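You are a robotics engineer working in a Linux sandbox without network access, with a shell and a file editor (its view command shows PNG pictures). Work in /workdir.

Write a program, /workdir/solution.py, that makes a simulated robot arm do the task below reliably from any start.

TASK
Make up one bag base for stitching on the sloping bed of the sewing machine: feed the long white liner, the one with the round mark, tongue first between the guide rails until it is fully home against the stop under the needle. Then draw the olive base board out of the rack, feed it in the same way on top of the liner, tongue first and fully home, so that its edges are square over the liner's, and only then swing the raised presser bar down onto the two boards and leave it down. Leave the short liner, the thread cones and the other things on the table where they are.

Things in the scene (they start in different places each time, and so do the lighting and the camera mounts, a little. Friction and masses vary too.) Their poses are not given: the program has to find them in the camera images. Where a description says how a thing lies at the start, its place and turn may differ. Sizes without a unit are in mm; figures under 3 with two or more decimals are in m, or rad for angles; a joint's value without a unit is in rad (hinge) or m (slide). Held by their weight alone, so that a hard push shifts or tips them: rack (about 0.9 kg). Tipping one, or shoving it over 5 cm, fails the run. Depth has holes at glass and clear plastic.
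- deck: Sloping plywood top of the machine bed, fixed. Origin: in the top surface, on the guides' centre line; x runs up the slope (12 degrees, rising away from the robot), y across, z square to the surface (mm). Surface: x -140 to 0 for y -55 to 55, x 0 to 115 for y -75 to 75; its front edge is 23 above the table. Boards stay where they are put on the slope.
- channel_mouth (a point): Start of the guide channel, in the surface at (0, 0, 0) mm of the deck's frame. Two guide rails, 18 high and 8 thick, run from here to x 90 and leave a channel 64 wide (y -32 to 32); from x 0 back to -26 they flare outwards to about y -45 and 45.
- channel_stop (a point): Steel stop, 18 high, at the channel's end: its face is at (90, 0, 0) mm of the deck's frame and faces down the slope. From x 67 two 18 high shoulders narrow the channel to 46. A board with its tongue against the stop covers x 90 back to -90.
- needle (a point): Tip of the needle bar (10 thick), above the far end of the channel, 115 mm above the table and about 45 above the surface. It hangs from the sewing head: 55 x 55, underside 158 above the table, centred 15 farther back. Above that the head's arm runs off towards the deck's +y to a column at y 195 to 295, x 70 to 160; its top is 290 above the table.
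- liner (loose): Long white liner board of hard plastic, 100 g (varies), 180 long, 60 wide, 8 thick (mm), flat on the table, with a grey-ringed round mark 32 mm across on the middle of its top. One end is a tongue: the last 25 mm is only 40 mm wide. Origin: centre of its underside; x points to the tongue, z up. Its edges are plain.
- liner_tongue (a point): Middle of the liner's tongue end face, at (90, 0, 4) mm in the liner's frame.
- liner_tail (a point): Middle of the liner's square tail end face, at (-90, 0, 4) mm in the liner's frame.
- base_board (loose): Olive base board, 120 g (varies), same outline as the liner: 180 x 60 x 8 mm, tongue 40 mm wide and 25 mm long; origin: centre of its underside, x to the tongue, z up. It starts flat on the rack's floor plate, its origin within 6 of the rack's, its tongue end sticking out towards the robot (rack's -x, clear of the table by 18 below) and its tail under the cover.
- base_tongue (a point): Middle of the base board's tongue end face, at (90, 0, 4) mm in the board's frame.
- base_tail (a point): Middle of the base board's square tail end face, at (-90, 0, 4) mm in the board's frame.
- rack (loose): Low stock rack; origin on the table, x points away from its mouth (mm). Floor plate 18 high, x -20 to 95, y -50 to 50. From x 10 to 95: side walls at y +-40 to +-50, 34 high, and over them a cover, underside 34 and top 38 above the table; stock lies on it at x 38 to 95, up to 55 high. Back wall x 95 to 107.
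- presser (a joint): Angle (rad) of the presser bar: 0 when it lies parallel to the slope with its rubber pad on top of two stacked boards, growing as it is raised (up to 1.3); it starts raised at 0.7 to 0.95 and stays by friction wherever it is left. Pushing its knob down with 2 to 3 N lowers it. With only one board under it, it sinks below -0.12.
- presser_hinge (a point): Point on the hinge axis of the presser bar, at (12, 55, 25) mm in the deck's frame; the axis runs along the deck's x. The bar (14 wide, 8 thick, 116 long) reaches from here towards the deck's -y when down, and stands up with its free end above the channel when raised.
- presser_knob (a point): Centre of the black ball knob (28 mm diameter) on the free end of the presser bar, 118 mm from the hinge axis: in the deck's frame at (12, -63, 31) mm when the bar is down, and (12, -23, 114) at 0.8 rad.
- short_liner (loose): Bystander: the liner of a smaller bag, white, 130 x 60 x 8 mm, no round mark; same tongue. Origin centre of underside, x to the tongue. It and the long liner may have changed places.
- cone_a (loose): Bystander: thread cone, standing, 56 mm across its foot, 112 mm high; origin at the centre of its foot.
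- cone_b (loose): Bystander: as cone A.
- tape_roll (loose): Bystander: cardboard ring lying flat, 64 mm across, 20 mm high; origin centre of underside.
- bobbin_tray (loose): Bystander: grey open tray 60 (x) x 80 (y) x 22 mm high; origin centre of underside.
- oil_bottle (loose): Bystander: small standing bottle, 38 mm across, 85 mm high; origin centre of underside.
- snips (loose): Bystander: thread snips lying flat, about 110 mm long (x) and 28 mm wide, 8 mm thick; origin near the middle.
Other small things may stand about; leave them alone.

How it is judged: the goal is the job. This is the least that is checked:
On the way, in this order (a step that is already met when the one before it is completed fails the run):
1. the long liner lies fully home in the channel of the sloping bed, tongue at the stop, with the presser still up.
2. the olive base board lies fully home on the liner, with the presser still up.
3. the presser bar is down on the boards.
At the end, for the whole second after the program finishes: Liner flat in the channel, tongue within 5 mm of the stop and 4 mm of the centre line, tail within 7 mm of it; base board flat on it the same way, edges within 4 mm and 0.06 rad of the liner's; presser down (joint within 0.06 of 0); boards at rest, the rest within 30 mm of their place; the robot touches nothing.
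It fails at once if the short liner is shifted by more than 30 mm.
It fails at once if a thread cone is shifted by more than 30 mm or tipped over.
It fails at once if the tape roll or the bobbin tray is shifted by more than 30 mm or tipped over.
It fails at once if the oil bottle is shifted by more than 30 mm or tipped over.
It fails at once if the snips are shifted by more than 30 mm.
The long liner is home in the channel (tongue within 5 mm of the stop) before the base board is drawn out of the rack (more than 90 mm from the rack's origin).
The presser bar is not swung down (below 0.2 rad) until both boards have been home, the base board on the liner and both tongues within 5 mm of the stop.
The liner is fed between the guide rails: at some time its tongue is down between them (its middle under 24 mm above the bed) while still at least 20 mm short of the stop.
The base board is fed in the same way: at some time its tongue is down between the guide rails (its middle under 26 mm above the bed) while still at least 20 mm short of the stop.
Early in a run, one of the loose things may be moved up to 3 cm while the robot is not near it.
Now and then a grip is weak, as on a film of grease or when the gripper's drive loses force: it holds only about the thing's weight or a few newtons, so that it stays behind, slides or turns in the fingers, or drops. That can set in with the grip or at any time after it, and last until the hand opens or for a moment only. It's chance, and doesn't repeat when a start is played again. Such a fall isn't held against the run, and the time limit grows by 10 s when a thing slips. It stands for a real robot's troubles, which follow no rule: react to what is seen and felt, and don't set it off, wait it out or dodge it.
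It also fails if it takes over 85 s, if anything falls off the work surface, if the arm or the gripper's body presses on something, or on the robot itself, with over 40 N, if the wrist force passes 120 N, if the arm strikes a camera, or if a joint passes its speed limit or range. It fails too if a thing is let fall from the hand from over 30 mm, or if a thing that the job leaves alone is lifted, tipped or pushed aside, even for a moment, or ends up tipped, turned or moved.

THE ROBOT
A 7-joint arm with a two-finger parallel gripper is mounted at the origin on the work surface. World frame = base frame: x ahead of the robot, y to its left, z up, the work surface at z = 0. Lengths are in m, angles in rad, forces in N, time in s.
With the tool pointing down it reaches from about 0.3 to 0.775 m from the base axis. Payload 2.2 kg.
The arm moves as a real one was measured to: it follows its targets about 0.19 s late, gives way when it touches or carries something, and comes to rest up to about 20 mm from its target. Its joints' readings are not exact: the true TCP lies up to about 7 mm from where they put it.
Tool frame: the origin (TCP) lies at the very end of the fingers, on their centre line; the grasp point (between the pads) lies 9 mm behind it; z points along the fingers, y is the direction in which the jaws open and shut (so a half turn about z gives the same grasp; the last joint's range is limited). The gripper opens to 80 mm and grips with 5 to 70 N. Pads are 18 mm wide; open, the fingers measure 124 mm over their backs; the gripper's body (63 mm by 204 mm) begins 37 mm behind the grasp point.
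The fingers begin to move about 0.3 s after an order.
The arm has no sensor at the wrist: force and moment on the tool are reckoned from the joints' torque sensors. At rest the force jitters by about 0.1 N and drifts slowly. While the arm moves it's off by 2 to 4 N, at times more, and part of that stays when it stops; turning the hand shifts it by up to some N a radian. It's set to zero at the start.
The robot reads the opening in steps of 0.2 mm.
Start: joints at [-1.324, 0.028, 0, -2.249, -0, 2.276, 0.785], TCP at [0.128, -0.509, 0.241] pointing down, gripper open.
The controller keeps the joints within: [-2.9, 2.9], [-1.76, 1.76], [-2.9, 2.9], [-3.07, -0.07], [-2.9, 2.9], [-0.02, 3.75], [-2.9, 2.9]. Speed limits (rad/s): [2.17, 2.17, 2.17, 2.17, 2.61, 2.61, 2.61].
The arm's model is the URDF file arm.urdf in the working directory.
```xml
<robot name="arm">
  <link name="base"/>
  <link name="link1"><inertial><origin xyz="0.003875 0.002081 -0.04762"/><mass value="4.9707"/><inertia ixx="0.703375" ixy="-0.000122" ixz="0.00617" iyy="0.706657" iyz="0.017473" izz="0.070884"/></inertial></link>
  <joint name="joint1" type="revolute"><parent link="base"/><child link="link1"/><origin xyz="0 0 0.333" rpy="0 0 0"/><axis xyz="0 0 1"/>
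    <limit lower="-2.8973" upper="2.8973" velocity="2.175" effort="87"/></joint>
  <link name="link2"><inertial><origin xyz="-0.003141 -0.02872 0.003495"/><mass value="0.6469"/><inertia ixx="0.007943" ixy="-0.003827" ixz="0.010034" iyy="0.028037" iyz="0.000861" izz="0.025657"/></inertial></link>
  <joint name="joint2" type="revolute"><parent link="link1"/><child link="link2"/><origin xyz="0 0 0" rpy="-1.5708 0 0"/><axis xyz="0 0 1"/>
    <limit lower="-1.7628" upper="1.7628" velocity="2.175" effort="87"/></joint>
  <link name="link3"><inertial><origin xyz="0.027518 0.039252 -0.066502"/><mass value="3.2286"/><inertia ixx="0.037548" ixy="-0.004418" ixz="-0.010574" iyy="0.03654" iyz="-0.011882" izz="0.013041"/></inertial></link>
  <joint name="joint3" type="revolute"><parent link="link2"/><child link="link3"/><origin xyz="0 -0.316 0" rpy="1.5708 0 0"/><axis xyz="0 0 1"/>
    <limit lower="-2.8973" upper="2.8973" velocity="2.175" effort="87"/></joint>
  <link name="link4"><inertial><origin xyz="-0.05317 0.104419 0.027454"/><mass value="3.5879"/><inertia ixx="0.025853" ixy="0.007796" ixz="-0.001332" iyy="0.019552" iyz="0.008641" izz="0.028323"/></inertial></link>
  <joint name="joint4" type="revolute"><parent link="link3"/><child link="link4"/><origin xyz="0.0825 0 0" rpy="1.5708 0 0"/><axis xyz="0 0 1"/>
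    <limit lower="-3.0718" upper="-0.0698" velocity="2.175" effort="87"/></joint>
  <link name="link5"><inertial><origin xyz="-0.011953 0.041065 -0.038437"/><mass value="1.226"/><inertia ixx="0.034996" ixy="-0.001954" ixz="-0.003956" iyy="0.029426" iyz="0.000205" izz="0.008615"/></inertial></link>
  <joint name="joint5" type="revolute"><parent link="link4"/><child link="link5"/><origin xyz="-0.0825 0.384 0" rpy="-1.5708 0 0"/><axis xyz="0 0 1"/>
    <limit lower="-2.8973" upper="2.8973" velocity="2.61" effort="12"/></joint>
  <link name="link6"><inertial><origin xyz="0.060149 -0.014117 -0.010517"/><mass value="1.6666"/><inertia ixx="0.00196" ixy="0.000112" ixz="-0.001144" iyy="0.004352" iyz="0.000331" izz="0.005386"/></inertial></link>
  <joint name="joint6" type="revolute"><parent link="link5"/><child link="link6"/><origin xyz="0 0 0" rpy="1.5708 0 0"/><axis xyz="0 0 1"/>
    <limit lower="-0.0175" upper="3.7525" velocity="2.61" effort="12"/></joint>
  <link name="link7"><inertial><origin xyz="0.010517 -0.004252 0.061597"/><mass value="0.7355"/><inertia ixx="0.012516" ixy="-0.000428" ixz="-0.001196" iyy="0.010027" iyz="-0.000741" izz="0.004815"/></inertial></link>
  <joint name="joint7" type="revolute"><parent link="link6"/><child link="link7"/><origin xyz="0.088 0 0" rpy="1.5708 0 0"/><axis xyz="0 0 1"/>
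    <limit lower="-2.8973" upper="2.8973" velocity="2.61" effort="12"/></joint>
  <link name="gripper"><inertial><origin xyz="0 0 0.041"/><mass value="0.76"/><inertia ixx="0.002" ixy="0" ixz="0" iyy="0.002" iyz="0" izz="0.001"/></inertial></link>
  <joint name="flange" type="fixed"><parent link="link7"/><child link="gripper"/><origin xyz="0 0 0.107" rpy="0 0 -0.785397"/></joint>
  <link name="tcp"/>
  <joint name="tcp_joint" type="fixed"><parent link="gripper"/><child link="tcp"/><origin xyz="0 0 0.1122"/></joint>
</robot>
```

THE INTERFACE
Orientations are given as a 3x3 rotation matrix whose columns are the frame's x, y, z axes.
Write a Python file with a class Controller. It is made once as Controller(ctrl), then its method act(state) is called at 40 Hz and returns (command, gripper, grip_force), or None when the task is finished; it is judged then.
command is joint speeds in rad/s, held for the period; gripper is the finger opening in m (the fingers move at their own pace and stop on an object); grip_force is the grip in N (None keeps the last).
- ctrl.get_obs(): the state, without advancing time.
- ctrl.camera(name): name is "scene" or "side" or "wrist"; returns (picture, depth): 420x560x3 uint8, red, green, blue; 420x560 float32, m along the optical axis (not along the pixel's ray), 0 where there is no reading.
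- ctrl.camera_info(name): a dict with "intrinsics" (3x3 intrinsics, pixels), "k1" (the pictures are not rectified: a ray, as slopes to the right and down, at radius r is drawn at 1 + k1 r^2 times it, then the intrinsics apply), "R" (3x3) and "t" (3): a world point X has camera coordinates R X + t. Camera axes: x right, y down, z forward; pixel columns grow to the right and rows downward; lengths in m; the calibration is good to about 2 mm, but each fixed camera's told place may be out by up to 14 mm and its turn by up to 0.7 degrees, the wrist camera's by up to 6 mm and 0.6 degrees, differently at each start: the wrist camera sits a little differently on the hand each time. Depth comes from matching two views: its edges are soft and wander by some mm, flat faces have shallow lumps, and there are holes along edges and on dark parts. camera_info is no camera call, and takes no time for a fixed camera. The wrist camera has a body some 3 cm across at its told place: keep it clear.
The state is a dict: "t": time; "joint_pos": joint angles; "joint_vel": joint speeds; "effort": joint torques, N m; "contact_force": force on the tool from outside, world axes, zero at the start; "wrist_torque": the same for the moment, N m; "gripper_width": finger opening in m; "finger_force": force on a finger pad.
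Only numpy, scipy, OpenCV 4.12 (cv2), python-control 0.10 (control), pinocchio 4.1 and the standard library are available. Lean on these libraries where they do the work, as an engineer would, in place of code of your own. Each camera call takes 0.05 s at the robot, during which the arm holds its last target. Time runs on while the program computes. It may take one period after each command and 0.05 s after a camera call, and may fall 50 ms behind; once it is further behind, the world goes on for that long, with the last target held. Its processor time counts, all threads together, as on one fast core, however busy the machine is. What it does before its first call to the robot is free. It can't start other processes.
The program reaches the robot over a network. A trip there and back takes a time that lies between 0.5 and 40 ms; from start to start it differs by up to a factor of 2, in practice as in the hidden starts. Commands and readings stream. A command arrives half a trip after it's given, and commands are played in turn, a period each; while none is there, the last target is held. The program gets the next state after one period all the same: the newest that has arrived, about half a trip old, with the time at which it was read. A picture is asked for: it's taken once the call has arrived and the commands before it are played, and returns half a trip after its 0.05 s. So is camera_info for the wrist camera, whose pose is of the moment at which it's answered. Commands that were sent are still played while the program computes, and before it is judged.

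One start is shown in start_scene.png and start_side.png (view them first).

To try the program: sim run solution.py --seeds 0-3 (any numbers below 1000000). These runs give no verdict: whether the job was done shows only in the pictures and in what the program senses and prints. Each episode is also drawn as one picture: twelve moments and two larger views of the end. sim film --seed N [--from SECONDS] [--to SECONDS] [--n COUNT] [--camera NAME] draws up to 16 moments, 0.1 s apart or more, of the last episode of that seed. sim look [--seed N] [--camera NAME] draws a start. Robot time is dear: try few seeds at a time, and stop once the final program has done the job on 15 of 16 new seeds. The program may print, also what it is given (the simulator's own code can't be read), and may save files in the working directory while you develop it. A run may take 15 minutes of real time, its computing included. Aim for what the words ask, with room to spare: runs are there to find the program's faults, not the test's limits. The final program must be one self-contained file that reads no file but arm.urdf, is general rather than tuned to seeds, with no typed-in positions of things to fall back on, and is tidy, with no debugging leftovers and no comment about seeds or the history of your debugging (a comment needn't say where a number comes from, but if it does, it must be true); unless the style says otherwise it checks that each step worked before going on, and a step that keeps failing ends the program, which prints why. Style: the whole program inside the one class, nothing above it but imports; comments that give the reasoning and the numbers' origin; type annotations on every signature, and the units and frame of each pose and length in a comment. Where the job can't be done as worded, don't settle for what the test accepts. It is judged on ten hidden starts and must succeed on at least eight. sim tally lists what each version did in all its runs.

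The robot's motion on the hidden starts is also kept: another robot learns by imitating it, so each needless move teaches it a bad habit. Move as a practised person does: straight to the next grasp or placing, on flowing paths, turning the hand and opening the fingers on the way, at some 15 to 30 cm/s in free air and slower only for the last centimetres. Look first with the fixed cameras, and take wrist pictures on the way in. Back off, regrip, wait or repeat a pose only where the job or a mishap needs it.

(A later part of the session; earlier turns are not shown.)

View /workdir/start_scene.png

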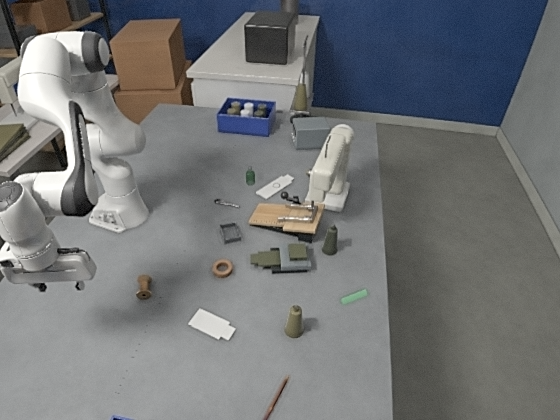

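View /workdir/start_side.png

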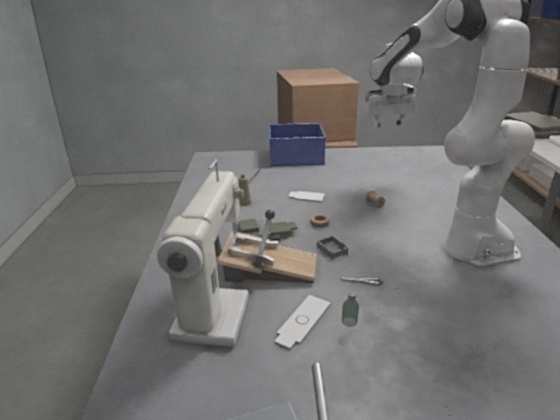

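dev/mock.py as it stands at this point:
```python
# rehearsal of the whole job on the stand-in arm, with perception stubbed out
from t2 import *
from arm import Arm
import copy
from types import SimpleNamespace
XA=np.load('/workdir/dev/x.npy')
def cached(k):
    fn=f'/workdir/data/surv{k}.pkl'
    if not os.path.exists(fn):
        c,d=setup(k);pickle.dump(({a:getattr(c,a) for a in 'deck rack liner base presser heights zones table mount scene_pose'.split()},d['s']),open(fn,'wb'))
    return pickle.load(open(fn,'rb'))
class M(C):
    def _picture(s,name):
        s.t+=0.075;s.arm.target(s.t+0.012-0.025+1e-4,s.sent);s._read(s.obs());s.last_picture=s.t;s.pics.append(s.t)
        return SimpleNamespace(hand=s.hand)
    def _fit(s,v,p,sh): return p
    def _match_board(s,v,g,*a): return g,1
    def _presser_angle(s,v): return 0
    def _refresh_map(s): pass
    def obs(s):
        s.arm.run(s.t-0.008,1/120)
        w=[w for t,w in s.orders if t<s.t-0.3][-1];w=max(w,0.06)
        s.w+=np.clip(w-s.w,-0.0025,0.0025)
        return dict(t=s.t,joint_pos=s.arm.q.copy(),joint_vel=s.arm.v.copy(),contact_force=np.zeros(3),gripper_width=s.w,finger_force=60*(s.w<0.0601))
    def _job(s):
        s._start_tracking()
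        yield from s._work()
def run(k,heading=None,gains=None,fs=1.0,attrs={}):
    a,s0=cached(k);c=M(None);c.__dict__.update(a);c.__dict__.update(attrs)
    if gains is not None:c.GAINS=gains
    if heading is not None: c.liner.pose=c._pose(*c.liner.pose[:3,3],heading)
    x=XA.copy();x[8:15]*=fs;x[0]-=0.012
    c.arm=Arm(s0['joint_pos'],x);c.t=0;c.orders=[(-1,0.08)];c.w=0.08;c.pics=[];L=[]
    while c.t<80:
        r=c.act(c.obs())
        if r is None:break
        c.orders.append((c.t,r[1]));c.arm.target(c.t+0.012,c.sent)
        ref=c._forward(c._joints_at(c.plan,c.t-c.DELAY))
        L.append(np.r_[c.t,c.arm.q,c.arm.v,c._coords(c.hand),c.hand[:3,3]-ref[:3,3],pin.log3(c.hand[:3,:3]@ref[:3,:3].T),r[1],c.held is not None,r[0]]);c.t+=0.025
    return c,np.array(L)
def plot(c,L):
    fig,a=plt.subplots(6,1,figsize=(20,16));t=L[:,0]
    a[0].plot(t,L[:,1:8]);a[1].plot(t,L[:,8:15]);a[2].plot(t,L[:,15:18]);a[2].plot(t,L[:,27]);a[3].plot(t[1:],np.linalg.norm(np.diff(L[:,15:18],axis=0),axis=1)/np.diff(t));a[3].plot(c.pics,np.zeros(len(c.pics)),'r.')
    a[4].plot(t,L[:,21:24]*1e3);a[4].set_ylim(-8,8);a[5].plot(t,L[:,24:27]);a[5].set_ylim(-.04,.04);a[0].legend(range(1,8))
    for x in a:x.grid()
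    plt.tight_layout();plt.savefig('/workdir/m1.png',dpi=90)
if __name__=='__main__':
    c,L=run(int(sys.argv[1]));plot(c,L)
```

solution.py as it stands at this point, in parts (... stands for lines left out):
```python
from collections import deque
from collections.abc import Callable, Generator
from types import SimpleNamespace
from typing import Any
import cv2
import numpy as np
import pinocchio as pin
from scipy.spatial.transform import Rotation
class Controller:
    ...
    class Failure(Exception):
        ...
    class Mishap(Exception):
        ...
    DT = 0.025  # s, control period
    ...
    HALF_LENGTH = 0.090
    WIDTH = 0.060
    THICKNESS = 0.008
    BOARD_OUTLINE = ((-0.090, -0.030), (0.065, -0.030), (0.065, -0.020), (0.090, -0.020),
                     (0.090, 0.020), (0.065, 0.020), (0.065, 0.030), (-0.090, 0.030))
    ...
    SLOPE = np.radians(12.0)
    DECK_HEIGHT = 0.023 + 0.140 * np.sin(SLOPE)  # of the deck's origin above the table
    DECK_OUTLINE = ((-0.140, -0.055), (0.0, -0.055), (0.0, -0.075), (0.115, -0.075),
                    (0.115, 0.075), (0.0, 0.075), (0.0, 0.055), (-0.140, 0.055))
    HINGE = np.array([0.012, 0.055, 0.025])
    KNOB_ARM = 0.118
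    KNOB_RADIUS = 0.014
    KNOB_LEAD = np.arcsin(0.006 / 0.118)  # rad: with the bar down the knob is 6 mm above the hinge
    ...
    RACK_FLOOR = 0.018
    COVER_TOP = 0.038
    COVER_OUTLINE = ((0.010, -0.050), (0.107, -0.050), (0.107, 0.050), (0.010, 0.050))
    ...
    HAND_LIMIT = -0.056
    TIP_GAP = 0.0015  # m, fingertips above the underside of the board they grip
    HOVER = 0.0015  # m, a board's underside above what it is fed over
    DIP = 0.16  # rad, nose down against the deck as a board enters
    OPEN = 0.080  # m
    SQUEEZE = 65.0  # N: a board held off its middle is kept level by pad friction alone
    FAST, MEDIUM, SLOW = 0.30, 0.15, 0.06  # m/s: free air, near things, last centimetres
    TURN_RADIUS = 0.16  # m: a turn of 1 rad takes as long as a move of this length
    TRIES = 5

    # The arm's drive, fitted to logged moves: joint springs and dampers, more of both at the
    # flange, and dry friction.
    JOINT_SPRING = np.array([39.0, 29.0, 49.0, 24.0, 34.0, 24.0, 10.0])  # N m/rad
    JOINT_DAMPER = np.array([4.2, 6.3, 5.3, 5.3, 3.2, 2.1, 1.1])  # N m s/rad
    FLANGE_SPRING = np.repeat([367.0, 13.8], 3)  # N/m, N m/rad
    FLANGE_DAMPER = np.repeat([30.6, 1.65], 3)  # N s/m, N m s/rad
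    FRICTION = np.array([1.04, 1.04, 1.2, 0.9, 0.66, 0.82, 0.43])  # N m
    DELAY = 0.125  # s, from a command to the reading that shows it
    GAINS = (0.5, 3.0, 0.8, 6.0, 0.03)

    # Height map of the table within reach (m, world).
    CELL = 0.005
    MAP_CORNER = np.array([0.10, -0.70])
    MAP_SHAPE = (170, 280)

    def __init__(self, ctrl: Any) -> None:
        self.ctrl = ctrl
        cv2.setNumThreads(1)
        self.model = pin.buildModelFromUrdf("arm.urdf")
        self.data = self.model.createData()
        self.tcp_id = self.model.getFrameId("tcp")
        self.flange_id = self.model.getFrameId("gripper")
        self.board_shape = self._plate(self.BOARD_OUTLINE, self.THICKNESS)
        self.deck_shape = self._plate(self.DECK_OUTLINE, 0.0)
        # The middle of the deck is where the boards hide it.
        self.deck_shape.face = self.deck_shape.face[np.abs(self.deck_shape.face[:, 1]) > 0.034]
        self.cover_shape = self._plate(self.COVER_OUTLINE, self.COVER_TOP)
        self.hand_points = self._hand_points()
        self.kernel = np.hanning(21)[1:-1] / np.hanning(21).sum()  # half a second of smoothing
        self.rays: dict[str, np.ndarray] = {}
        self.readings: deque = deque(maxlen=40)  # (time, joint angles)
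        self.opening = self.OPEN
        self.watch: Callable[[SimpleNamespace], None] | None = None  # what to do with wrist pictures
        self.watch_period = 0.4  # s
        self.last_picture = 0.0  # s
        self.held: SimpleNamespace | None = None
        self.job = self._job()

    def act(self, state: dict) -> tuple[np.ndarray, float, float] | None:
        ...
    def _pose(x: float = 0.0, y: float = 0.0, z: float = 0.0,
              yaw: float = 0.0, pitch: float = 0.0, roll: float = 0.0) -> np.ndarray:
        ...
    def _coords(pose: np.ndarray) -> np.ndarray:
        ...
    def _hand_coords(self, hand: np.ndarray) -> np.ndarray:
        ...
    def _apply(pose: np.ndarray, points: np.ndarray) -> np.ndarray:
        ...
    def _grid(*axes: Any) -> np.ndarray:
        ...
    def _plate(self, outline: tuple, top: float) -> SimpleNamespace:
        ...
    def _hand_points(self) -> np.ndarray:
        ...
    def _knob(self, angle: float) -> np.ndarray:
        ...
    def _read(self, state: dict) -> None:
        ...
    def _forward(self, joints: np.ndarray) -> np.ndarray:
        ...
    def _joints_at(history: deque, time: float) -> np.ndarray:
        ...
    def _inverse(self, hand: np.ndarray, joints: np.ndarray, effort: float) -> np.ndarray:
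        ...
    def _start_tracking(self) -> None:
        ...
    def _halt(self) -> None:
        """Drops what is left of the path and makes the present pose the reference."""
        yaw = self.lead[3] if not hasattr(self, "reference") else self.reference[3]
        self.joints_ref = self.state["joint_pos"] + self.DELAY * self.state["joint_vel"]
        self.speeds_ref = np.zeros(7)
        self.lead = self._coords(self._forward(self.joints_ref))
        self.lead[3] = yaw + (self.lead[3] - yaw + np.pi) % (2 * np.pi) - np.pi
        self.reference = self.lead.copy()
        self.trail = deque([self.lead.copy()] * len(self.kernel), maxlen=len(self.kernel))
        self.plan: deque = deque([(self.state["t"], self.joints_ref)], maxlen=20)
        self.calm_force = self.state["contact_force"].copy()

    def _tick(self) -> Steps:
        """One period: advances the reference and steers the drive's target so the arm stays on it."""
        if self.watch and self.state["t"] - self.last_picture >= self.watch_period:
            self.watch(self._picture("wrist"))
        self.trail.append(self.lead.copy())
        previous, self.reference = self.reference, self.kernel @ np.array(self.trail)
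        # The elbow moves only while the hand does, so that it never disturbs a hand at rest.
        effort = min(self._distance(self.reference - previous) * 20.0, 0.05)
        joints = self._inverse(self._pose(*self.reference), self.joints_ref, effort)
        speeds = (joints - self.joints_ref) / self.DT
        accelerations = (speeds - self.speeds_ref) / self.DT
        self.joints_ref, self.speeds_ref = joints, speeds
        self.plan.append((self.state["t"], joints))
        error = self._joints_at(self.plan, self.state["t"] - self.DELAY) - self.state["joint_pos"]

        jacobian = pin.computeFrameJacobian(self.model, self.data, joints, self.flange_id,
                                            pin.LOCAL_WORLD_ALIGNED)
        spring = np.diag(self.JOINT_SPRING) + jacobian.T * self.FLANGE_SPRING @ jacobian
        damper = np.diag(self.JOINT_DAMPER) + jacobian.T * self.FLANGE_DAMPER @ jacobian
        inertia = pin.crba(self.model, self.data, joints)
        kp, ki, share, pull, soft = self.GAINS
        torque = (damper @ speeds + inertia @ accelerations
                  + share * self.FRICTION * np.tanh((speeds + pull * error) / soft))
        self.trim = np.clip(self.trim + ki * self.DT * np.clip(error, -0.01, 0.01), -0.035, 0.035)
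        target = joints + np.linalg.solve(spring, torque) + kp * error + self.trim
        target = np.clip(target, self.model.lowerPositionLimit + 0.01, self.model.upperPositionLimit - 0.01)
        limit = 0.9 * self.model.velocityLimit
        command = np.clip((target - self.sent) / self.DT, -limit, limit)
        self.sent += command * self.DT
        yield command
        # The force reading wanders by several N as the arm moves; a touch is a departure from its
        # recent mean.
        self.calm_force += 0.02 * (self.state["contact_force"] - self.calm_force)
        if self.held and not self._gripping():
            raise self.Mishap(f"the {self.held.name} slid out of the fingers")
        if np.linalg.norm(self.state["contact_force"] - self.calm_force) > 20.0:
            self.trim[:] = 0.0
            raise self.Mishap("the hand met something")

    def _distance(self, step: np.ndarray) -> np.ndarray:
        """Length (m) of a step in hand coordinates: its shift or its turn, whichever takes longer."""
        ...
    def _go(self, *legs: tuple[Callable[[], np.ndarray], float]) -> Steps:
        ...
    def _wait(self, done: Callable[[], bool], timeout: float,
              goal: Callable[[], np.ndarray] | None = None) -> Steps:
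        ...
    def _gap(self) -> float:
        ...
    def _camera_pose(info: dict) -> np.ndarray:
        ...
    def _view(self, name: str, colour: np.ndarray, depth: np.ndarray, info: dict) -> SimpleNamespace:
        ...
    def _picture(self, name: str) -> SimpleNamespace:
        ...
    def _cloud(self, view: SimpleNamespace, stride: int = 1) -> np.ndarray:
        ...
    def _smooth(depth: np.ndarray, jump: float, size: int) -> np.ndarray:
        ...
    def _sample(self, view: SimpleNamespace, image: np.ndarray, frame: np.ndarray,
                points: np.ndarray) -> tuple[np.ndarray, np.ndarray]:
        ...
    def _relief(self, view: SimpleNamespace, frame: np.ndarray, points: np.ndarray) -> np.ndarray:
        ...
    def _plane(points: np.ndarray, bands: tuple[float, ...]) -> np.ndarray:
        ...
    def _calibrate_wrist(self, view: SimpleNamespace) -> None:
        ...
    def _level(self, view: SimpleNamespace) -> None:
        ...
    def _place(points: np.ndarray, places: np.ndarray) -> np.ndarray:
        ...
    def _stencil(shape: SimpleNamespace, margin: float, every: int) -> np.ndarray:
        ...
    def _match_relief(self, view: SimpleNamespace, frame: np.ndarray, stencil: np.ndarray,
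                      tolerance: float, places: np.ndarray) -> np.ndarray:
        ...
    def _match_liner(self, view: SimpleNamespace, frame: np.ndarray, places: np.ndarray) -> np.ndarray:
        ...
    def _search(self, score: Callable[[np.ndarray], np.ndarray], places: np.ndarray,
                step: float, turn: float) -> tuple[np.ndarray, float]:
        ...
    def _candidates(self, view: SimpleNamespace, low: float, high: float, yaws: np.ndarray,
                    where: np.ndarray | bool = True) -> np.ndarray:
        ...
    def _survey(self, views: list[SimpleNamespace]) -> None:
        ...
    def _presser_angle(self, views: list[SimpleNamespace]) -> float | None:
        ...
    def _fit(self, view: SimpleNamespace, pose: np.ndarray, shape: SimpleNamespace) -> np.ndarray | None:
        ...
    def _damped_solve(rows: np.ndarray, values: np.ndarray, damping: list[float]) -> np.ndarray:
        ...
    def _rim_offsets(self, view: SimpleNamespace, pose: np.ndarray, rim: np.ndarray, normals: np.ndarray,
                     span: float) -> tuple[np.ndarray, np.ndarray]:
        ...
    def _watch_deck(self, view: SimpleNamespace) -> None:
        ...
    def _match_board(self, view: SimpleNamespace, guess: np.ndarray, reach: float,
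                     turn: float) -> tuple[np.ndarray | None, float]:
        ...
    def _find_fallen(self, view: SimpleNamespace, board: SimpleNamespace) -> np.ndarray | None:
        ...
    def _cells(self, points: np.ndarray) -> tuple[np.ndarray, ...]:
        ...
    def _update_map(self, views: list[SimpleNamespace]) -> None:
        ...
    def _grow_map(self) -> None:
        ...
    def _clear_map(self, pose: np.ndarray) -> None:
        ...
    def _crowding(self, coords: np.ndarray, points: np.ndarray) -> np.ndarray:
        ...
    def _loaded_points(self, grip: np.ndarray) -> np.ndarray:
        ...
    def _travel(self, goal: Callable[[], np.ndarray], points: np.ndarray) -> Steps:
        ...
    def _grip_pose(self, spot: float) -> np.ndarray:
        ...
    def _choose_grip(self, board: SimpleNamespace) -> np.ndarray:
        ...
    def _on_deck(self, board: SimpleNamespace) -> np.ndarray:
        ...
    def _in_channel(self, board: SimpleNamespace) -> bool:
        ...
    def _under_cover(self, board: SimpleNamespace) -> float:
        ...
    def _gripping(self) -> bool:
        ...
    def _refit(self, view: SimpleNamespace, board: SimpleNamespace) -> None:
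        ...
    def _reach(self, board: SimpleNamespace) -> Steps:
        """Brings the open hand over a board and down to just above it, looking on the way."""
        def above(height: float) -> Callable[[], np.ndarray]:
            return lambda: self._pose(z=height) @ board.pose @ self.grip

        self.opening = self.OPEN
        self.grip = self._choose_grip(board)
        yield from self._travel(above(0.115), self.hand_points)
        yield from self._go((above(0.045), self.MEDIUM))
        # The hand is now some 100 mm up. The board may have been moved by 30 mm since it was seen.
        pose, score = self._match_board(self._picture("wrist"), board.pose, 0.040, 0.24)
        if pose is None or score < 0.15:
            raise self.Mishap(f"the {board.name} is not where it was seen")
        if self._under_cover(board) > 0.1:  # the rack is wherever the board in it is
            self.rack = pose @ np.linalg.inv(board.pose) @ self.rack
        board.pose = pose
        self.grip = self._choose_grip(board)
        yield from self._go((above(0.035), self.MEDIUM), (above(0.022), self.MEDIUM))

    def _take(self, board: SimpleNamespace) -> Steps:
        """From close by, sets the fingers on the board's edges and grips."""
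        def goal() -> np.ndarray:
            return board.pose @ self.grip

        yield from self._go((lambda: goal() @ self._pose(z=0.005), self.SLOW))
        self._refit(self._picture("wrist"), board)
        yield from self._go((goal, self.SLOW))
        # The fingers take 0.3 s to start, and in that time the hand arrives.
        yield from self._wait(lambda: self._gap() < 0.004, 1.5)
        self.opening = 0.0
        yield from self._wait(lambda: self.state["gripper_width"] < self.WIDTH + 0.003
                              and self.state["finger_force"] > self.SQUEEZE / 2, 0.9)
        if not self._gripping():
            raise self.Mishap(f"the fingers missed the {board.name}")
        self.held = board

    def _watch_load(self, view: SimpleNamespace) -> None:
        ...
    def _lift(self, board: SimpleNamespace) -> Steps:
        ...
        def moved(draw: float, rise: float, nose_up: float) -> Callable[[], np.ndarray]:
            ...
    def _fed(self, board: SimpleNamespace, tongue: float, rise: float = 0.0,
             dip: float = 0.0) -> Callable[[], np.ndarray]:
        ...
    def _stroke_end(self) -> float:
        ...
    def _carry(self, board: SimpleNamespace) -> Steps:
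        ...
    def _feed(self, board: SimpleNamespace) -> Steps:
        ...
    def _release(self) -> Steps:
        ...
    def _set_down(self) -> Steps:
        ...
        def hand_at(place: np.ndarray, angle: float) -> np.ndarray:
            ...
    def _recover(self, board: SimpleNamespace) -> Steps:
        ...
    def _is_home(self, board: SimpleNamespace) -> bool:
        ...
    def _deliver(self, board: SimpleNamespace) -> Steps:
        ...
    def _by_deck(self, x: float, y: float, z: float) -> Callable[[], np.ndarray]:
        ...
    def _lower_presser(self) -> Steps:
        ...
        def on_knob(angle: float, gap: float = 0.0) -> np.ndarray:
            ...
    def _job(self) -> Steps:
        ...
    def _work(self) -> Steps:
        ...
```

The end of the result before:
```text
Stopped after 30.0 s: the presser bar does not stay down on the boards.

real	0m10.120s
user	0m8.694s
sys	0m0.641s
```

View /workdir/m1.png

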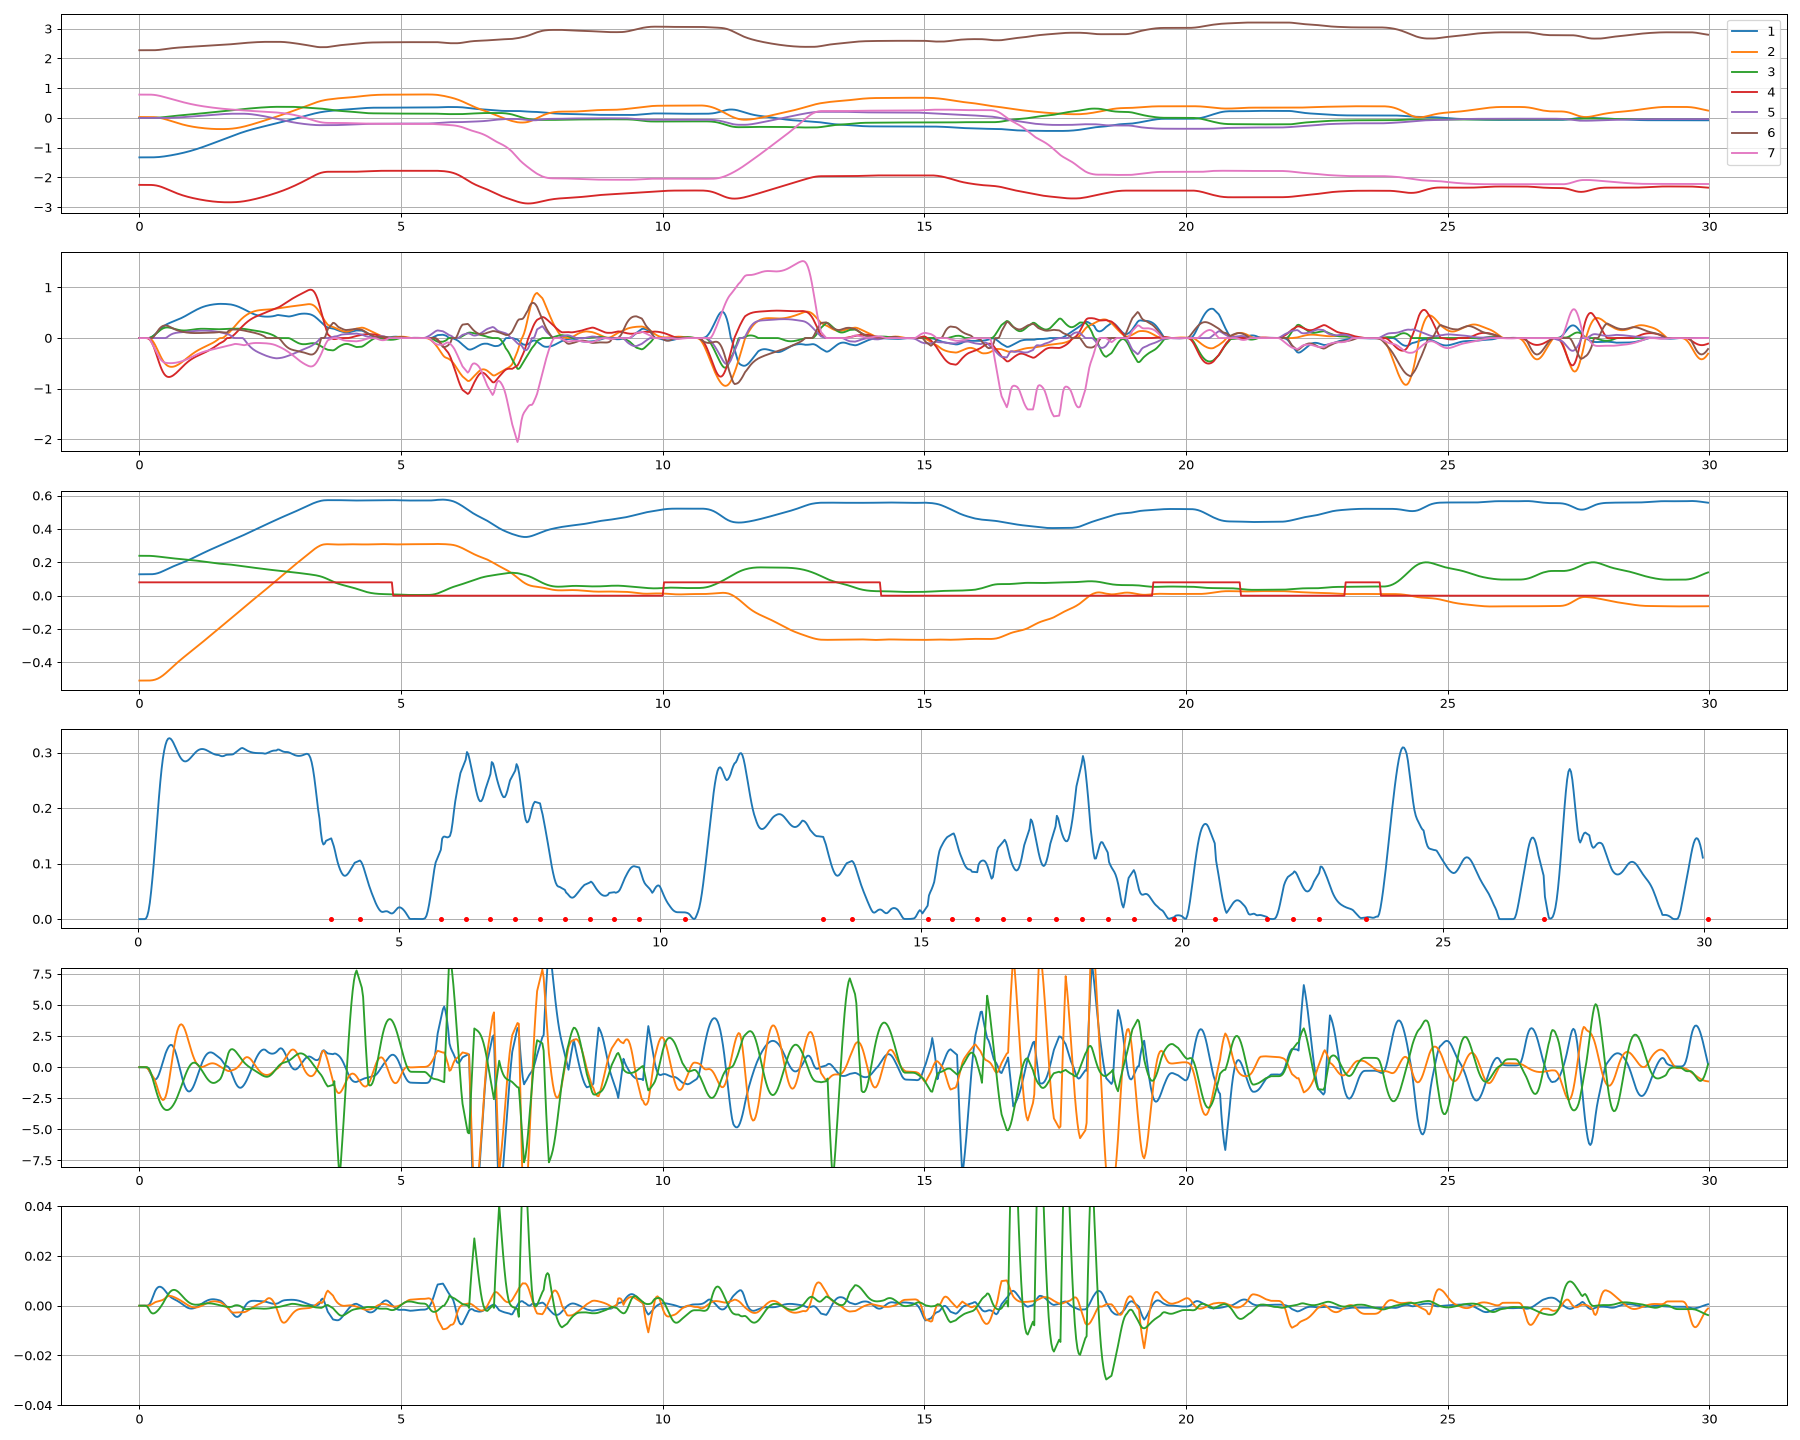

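```bash
cd /workdir; python3 - <<'E'
s=open('solution.py').read()
def rep(a,b):
    global s
    assert s.count(a)==1,(s.count(a),a)
    s=s.replace(a,b)
a=s.index("    def _tick(self)");b=s.index("        error = self._joints_at(self.plan")
s=s[:a]+'''    def _tick(self, glance: bool = False) -> Steps:
        """One period: advances the reference and steers the drive's target so the arm stays on it.

        The target is held during a camera call. So that the arm does not falter, the target is sent
        ahead by half the call's time before it (`glance`), and the missed periods are made up after.
        """
        self.trail.append(self.lead.copy())
        previous, self.reference = self.reference, self.kernel @ np.array(self.trail)
        # The elbow moves only while the hand does, so that it never disturbs a hand at rest.
        effort = min(self._distance(self.reference - previous) * 20.0, 0.05)
        joints = self._inverse(self._pose(*self.reference), self.joints_ref, effort)
        speeds = (joints - self.joints_ref) / self.DT
        accelerations = (speeds - self.speeds_ref) / self.DT
        self.joints_ref, self.speeds_ref = joints, speeds
        self.clock = max(self.clock + self.DT, self.state["t"] - 4 * self.DT)
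        self.plan.append((self.clock, joints))
        if self.clock < self.state["t"] - self.DT / 2:
            return
        watching = self.watch is not None and self.state["t"] - self.last_picture >= self.WATCH_PERIOD
'''+s[b:]
rep("+ kp * error + self.trim\n","+ kp * error + self.trim\n        target += 0.04 * speeds * (glance or watching)\n")
rep('''            raise self.Mishap("the hand met something")
''','''            raise self.Mishap("the hand met something")
        if watching:
            self.watch(self._picture("wrist"))
''')
rep("        self.watch_period = 0.4  # s\n","")
rep("    TRIES = 5\n","    WATCH_PERIOD = 0.35  # s between wrist pictures while a board is held\n    TRIES = 5\n")
rep('''        self.plan: deque''','''        self.clock = self.state["t"]  # s, the time that the reference belongs to
        self.plan: deque''')
rep('''        pose, score = self._match_board(self._picture("wrist")''','''        yield from self._tick(glance=True)
        pose, score = self._match_board(self._picture("wrist")''')
rep('''        self._refit(self._picture("wrist"), board)
''','''        yield from self._tick(glance=True)
        self._refit(self._picture("wrist"), board)
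''')
open('solution.py','w').write(s)
E
cd dev; sed -i 's/    def _refresh_map(s): pass/    def _lower_presser(s):\n        g=C._lower_presser(s)\n        for u in g:\n            yield u\n            if s.t-s.pics[-1]<0.03 and s.hand[2,3]>0.11: return/' mock.py
cat > tune.py <<'E'
from mock import *
from multiprocessing import Pool
import io,contextlib
def ev(a):
    g,dl,k,fs=a
    with contextlib.redirect_stdout(io.StringIO()): c,L=run(k,gains=g,fs=fs,attrs={'DELAY':dl})
    v=np.r_[0,np.linalg.norm(np.diff(L[:,15:18],axis=0),axis=1)/np.diff(L[:,0])]
    e=np.linalg.norm(L[:,21:24],axis=1);r=np.linalg.norm(L[:,24:27],axis=1);s=(v<0.07)&(np.abs(L[:,14])<0.3)
    return np.sqrt(np.mean(e[s]**2))*1e3,np.sqrt(np.mean(r[s]**2))*1e3,np.sqrt(np.mean(e**2))*1e3,e[s].max()*1e3
if __name__=='__main__':
  for k in range(12): cached(k)
  cases=[(0,0.75),(4,1.25),(0,1.0),(8,1.0)]
  with Pool(4) as P:
    def f(x):
        r=np.mean(P.map(ev,[(x[:5],x[5],k,fs) for k,fs in cases]),0);return r[0]+0.1*r[1]+0.15*r[2]+0.1*r[3],r
    x=np.array([0.5,3,0.8,6,0.03,0.125]);best,r=f(x);print(best,r)
    for it in range(2):
      for j,st in ((5,0.012),(0,0.25),(1,1.0),(2,0.12),(3,3),(4,0.01)):
        for sg in (-1,1):
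            imp=False
            while True:
                y=x.copy();y[j]+=sg*st
                if y[j]<0 or (j==4 and y[j]<0.005):break
                b,r2=f(y)
                if b<best-0.005: best,x,r=b,y,r2;imp=True;print(x,best,r,flush=True)
                else:break
            if imp:break
E
time OMP_NUM_THREADS=1 python3 tune.py
```

```text
3.512346557489827 [1.9243 4.4117 3.0822 6.8456]
[0.5   3.    0.8   6.    0.03  0.137] 3.494377965870316 [1.9152 4.7703 3.2709 6.1151]
[0.5   3.    0.92  6.    0.03  0.137] 3.444780991732204 [1.8771 4.6379 3.3181 6.0619]
[0.5   3.    0.92  6.    0.02  0.137] 3.3203961115302976 [1.7832 4.2516 3.2578 6.2338]
[0.5   3.    0.92  6.    0.01  0.137] 3.1908861068871155 [1.7153 3.884  3.2147 6.0497]
[0.5   3.    0.92  6.    0.01  0.125] 3.1716924190866065 [1.7609 3.2189 2.928  6.4969]
[0.5   2.    0.92  6.    0.01  0.125] 3.04584401435518 [1.6615 3.3835 2.8891 6.1258]

real	1m55.484s
user	5m42.711s
sys	0m2.400s
```

```bash
cd /workdir; sed -i 's/GAINS = (0.5, 3.0, 0.8, 6.0, 0.03)/GAINS = (0.5, 2.0, 0.92, 6.0, 0.01)/' solution.py; cd dev; OMP_NUM_THREADS=1 python3 mock.py 4
```

View /workdir/m1.png

```text
Done after 23.9 s: both boards are home and the presser is down.
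```

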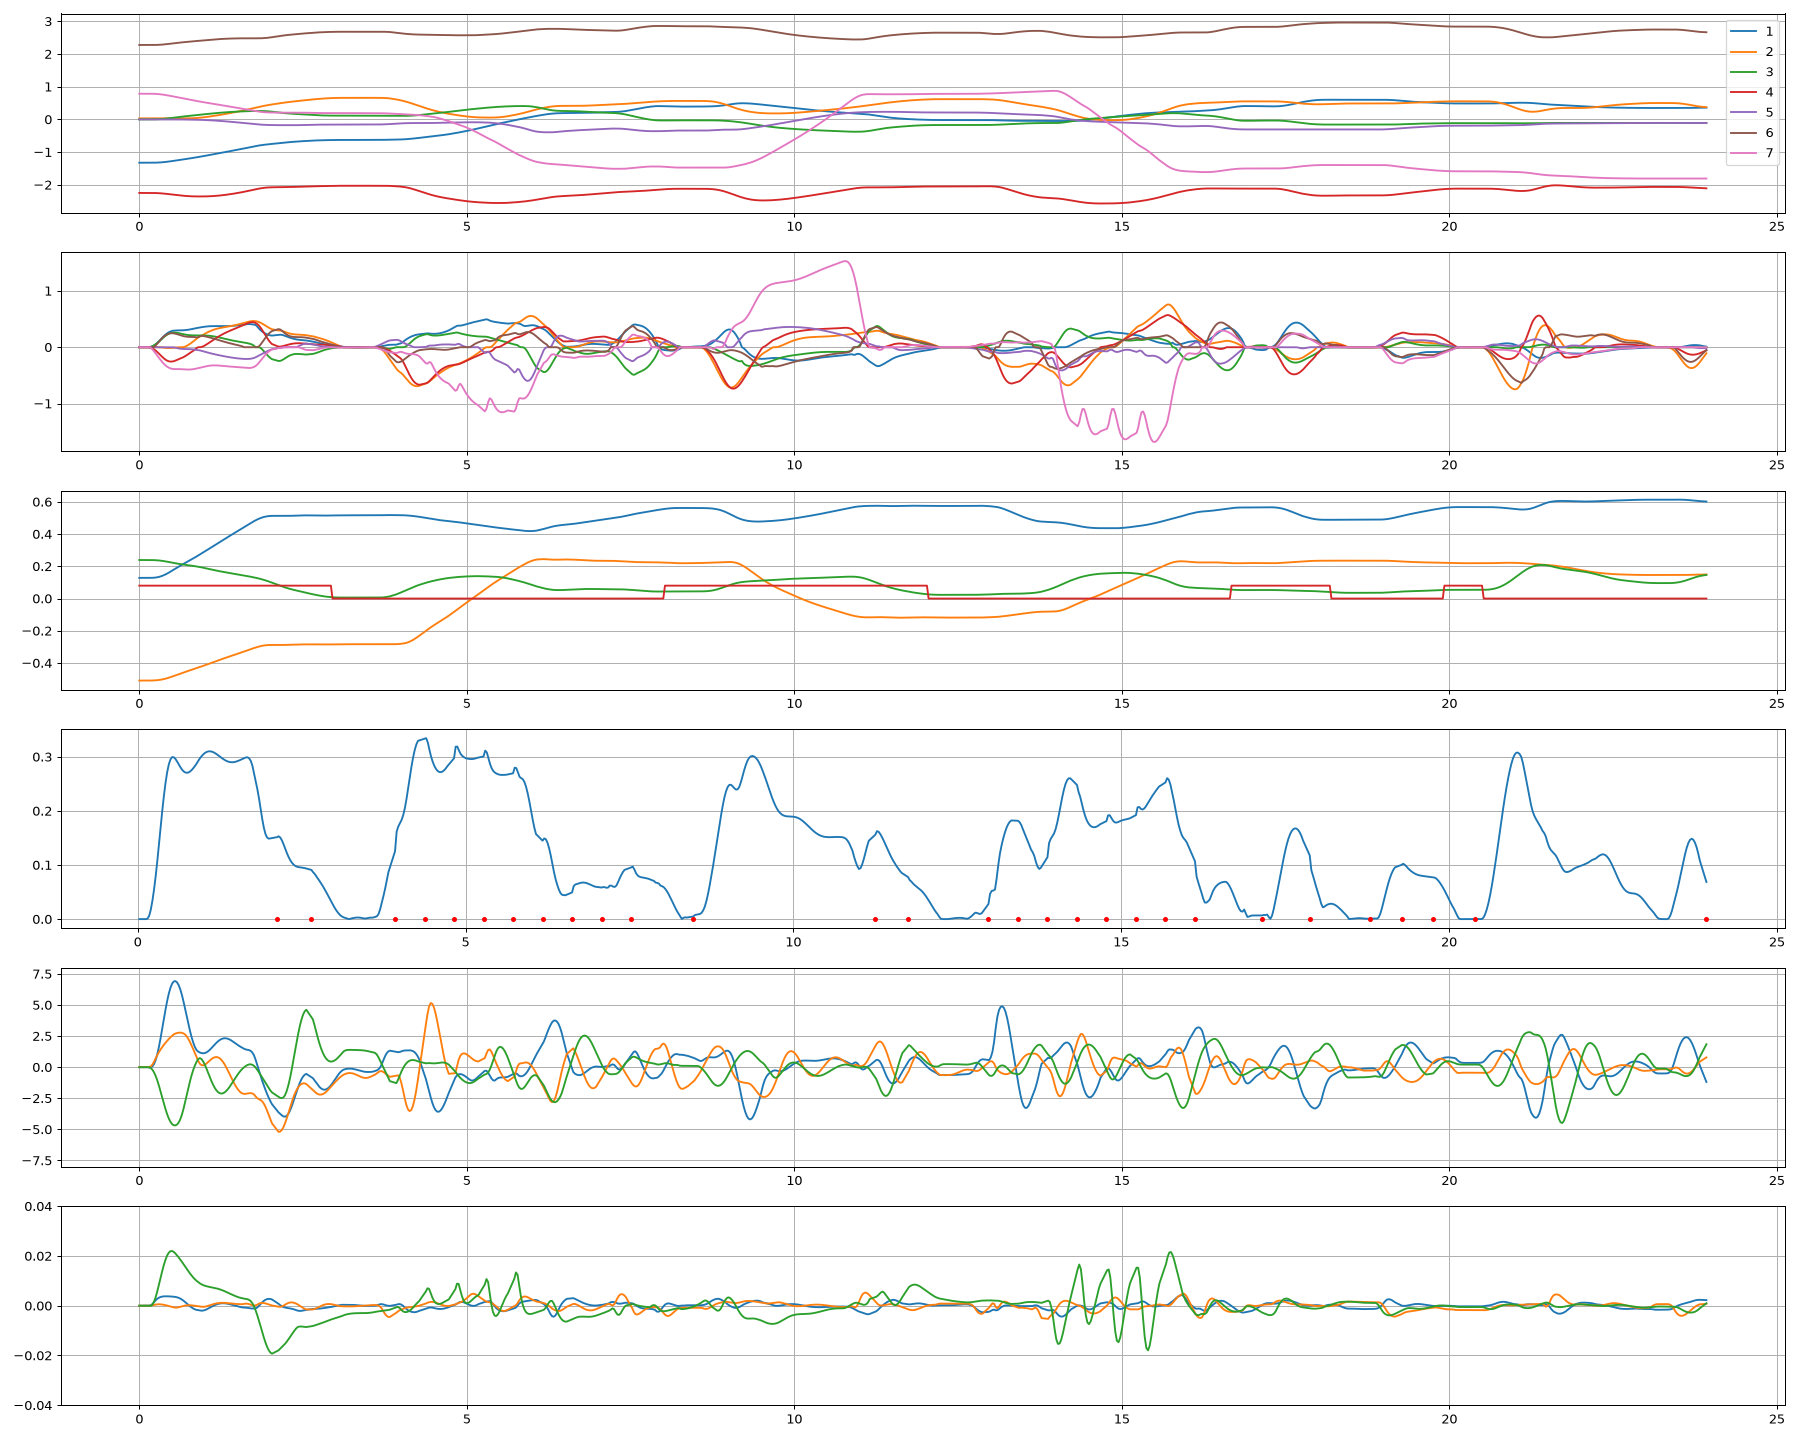

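```bash
cd /workdir; python3 - <<'E'
s=open('solution.py').read()
def rep(a,b):
    global s
    assert s.count(a)==1,(s.count(a),a)
    s=s.replace(a,b)
rep('''        self.plan.append((self.clock, joints))
        if self.clock < self.state["t"] - self.DT / 2:
            return
''','''        missed = self.clock < self.state["t"] - self.DT / 2
        self.clock = self.clock if missed else self.state["t"]
        self.plan.append((self.clock, np.r_[joints, speeds]))
        if missed:
            return
''')
rep('''        error = self._joints_at(self.plan, self.state["t"] - self.DELAY) - self.state["joint_pos"]
''','''        due = self._joints_at(self.plan, self.state["t"] - self.DELAY)
        error, speed_error = due[:7] - self.state["joint_pos"], due[7:] - self.state["joint_vel"]
''')
rep('''self.clock = self.state["t"]  # s''','''self.clock = self.state["t"] - self.DT  # s''')
rep('deque([(self.state["t"], self.joints_ref)], maxlen=20)','deque([(self.clock, np.r_[self.joints_ref, self.speeds_ref])], maxlen=20)')
rep("pin.crba(self.model, self.data, joints)","pin.crba(self.model, self.data, joints) + np.diag(self.ROTOR)")
rep("    FRICTION = ","    ROTOR = np.repeat([0.2, 0.05], [4, 3])  # kg m^2\n    FRICTION = ")
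rep("kp, ki, share, pull, soft =","kp, ki, share, pull, soft, kd =")
rep("+ kp * error + self.trim\n","+ kp * error + kd * speed_error + self.trim\n")
rep("0.92, 6.0, 0.01)","0.92, 6.0, 0.01, 0.04)")
open('solution.py','w').write(s)
E
cd dev; sed -i 's/c.t-c.DELAY))/c.t-c.DELAY)[:7])/' mock.py
sed -i 's/(x\[:5\],x\[5\],k,fs)/(x[:6],x[6],k,fs)/; s/x=np.array(\[0.5,3,0.8,6,0.03,0.125\])/x=np.array([0.5,2,0.92,6,0.01,0.04,0.125])/; s/((5,0.012),(0,0.25)/((5,0.02),(6,0.008),(0,0.25)/; s/(4,0.01))/(4,0.005))/' tune.py;  OMP_NUM_THREADS=1 python3 tune.py
cat > sweep.py <<'E'
from mock import *
from multiprocessing import Pool
import io,contextlib
def ev(a):
    k,h=a
    p=cached(k)[0]['liner'].pose;b=np.arctan2(p[1,3],p[0,3])
    with contextlib.redirect_stdout(io.StringIO()) as o: c,L=run(k,heading=None if h is None else b+h)
    m=c.model;Q=L[:,1:8];mar=np.minimum(Q-m.lowerPositionLimit,m.upperPositionLimit-Q).min(0)
    return f"{k} {h} T={L[-1,0]:.1f} margin {mar.round(2)} |q3| {abs(Q[:,2]).max():.2f} vmax {(abs(L[:,8:15])/m.velocityLimit).max():.2f} err {abs(L[:,21:24]).max()*1e3:.1f} rmin {np.hypot(L[:,15],L[:,16]).min():.3f} zmax {L[L[:,28]>0,17].max():.3f} {o.getvalue()[:12]}"
if __name__=='__main__':
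  with Pool(4) as P:
    for r in P.map(ev,[(k,None) for k in range(12)]+[(k,h) for k in (0,4,10) for h in (0.3,0.55,0.7,0.78,0.79,0.9,1.1)]): print(r)
E
OMP_NUM_THREADS=1 python3 sweep.py
```

```text
2.0150537814021705 [1.0951 2.58   1.7362 4.0148]
[0.5   2.    0.92  6.    0.01  0.06  0.125] 1.9365343810575977 [1.0517 2.5872 1.646  3.7925]
[0.5   2.    0.92  6.    0.01  0.08  0.125] 1.9129093972442412 [1.031  2.6213 1.5771 3.8323]
[0.5   2.    0.92  6.    0.01  0.1   0.125] 1.8822537503874384 [1.011  2.6639 1.5212 3.7669]
[0.5   2.    0.92  6.    0.01  0.12  0.125] 1.8539474961475428 [0.9911 2.7366 1.4759 3.6785]
[0.75  2.    0.92  6.    0.01  0.12  0.125] 1.769563528350029 [0.9587 2.5074 1.4247 3.4643]
[1.    2.    0.92  6.    0.01  0.12  0.125] 1.7465504222693589 [0.9794 2.3448 1.4366 3.1715]
[1.    2.    0.92  6.    0.005 0.12  0.125] 1.7067473532946058 [0.9534 2.2663 1.4233 3.1326]
[1.    2.    0.92  6.    0.005 0.14  0.125] 1.6983753702524875 [0.9498 2.4082 1.4076 2.9661]
0 None T=24.3 margin [1.57 0.97 2.52 0.2  2.53 0.55 0.67] |q3| 0.37 vmax 0.86 err 6.6 rmin 0.356 zmax 0.138 Done after 2
1 None T=25.4 margin [1.57 1.09 2.48 0.24 2.53 0.66 0.69] |q3| 0.41 vmax 0.70 err 5.7 rmin 0.366 zmax 0.085 Done after 2
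2 None T=25.9 margin [1.57 0.92 2.39 0.27 2.49 0.71 0.89] |q3| 0.50 vmax 0.86 err 4.4 rmin 0.359 zmax 0.138 Done after 2
3 None T=24.6 margin [1.57 0.9  2.48 0.25 2.52 0.61 0.85] |q3| 0.42 vmax 0.63 err 7.9 rmin 0.378 zmax 0.111 Done after 2
4 None T=23.9 margin [1.57 1.1  2.49 0.5  2.51 0.79 1.09] |q3| 0.41 vmax 0.67 err 3.8 rmin 0.438 zmax 0.159 Done after 2
5 None T=25.3 margin [1.57 0.9  2.44 0.27 2.61 0.6  0.53] |q3| 0.46 vmax 0.89 err 8.9 rmin 0.366 zmax 0.109 Done after 2
6 None T=24.4 margin [1.57 0.97 2.52 0.22 2.6  0.64 0.5 ] |q3| 0.38 vmax 0.89 err 7.4 rmin 0.348 zmax 0.086 Done after 2
7 None T=23.7 margin [1.57 1.09 2.46 0.23 2.47 0.63 0.87] |q3| 0.44 vmax 0.64 err 5.3 rmin 0.361 zmax 0.086 Done after 2
8 None T=28.6 margin [1.57 1.04 2.38 0.18 2.48 0.62 0.13] |q3| 0.52 vmax 0.75 err 3.6 rmin 0.345 zmax 0.086 Done after 2
9 None T=26.0 margin [1.57 1.11 2.32 0.25 2.53 0.6  0.03] |q3| 0.58 vmax 0.86 err 5.0 rmin 0.352 zmax 0.111 Done after 2
10 None T=23.4 margin [1.57 1.05 2.36 0.3  2.43 0.59 0.79] |q3| 0.54 vmax 0.64 err 5.5 rmin 0.383 zmax 0.086 Done after 2
11 None T=24.1 margin [1.57 0.88 2.53 0.2  2.54 0.69 1.07] |q3| 0.37 vmax 0.73 err 8.4 rmin 0.353 zmax 0.179 Done after 2
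0 0.3 T=23.4 margin [1.57 1.09 2.59 0.24 2.53 0.55 0.33] |q3| 0.31 vmax 0.68 err 3.9 rmin 0.359 zmax 0.108 Done after 2
0 0.55 T=23.7 margin [1.57 1.09 2.21 0.19 2.33 0.55 0.13] |q3| 0.69 vmax 0.83 err 8.2 rmin 0.363 zmax 0.107 Done after 2
0 0.7 T=25.3 margin [1.57 1.02 2.22 0.21 2.13 0.55 0.02] |q3| 0.67 vmax 0.95 err 30.9 rmin 0.364 zmax 0.139 Done after 2
0 0.78 T=25.8 margin [1.57 0.87 2.21 0.29 2.11 0.55 0.08] |q3| 0.68 vmax 0.67 err 8.9 rmin 0.368 zmax 0.089 Done after 2
0 0.79 T=27.5 margin [1.57 0.88 2.22 0.14 2.11 0.55 0.02] |q3| 0.68 vmax 0.95 err 10.2 rmin 0.320 zmax 0.142 Done after 2
0 0.9 T=25.2 margin [1.57 1.07 2.35 0.22 2.4  0.55 0.02] |q3| 0.54 vmax 0.88 err 3.9 rmin 0.366 zmax 0.139 Done after 2
0 1.1 T=27.3 margin [1.57 0.99 2.32 0.13 2.5  0.55 0.07] |q3| 0.58 vmax 0.86 err 3.5 rmin 0.318 zmax 0.113 Done after 2
4 0.3 T=24.6 margin [1.57 1.14 2.33 0.17 2.49 0.79 0.27] |q3| 0.57 vmax 0.67 err 3.5 rmin 0.340 zmax 0.178 Done after 2
4 0.55 T=26.9 margin [1.57 1.14 2.21 0.4  2.43 0.79 0.19] |q3| 0.69 vmax 0.65 err 3.5 rmin 0.417 zmax 0.181 Done after 2
4 0.7 T=24.9 margin [1.12 1.15 1.68 0.22 2.14 0.79 0.04] |q3| 1.22 vmax 0.92 err 151.4 rmin 0.359 zmax 0.182 Done after 2
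4 0.78 T=24.6 margin [1.57 1.14 2.36 0.39 2.25 0.79 0.03] |q3| 0.54 vmax 0.78 err 3.5 rmin 0.403 zmax 0.179 Done after 2
4 0.79 T=24.6 margin [1.57 1.14 2.37 0.4  2.26 0.79 0.03] |q3| 0.53 vmax 0.78 err 3.5 rmin 0.406 zmax 0.179 Done after 2
4 0.9 T=24.6 margin [1.57 1.14 2.48 0.42 2.41 0.79 0.03] |q3| 0.42 vmax 0.74 err 3.5 rmin 0.411 zmax 0.179 Done after 2
4 1.1 T=26.9 margin [1.57 1.14 2.49 0.41 2.52 0.79 0.1 ] |q3| 0.41 vmax 0.72 err 4.3 rmin 0.416 zmax 0.160 Done after 2
10 0.3 T=23.6 margin [1.57 1.09 2.57 0.19 2.5  0.59 0.29] |q3| 0.32 vmax 0.64 err 4.8 rmin 0.351 zmax 0.086 Done after 2
10 0.55 T=23.8 margin [1.42 1.1  2.37 0.18 2.33 0.59 0.08] |q3| 0.53 vmax 0.65 err 5.2 rmin 0.348 zmax 0.086 Done after 2
10 0.7 T=24.3 margin [1.57 1.09 2.29 0.22 2.14 0.59 0.03] |q3| 0.61 vmax 0.89 err 3.4 rmin 0.354 zmax 0.086 Done after 2
10 0.78 T=24.2 margin [1.57 1.09 2.39 0.22 2.25 0.59 0.03] |q3| 0.51 vmax 0.91 err 3.4 rmin 0.354 zmax 0.086 Done after 2
10 0.79 T=24.2 margin [1.57 1.09 2.4  0.22 2.27 0.59 0.03] |q3| 0.50 vmax 0.91 err 3.4 rmin 0.354 zmax 0.086 Done after 2
10 0.9 T=24.0 margin [1.57 1.1  2.42 0.25 2.4  0.59 0.05] |q3| 0.48 vmax 0.92 err 3.4 rmin 0.365 zmax 0.086 Done after 2
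10 1.1 T=23.8 margin [1.57 1.1  2.35 0.25 2.43 0.59 0.2 ] |q3| 0.55 vmax 0.91 err 3.4 rmin 0.363 zmax 0.086 Done after 2
```

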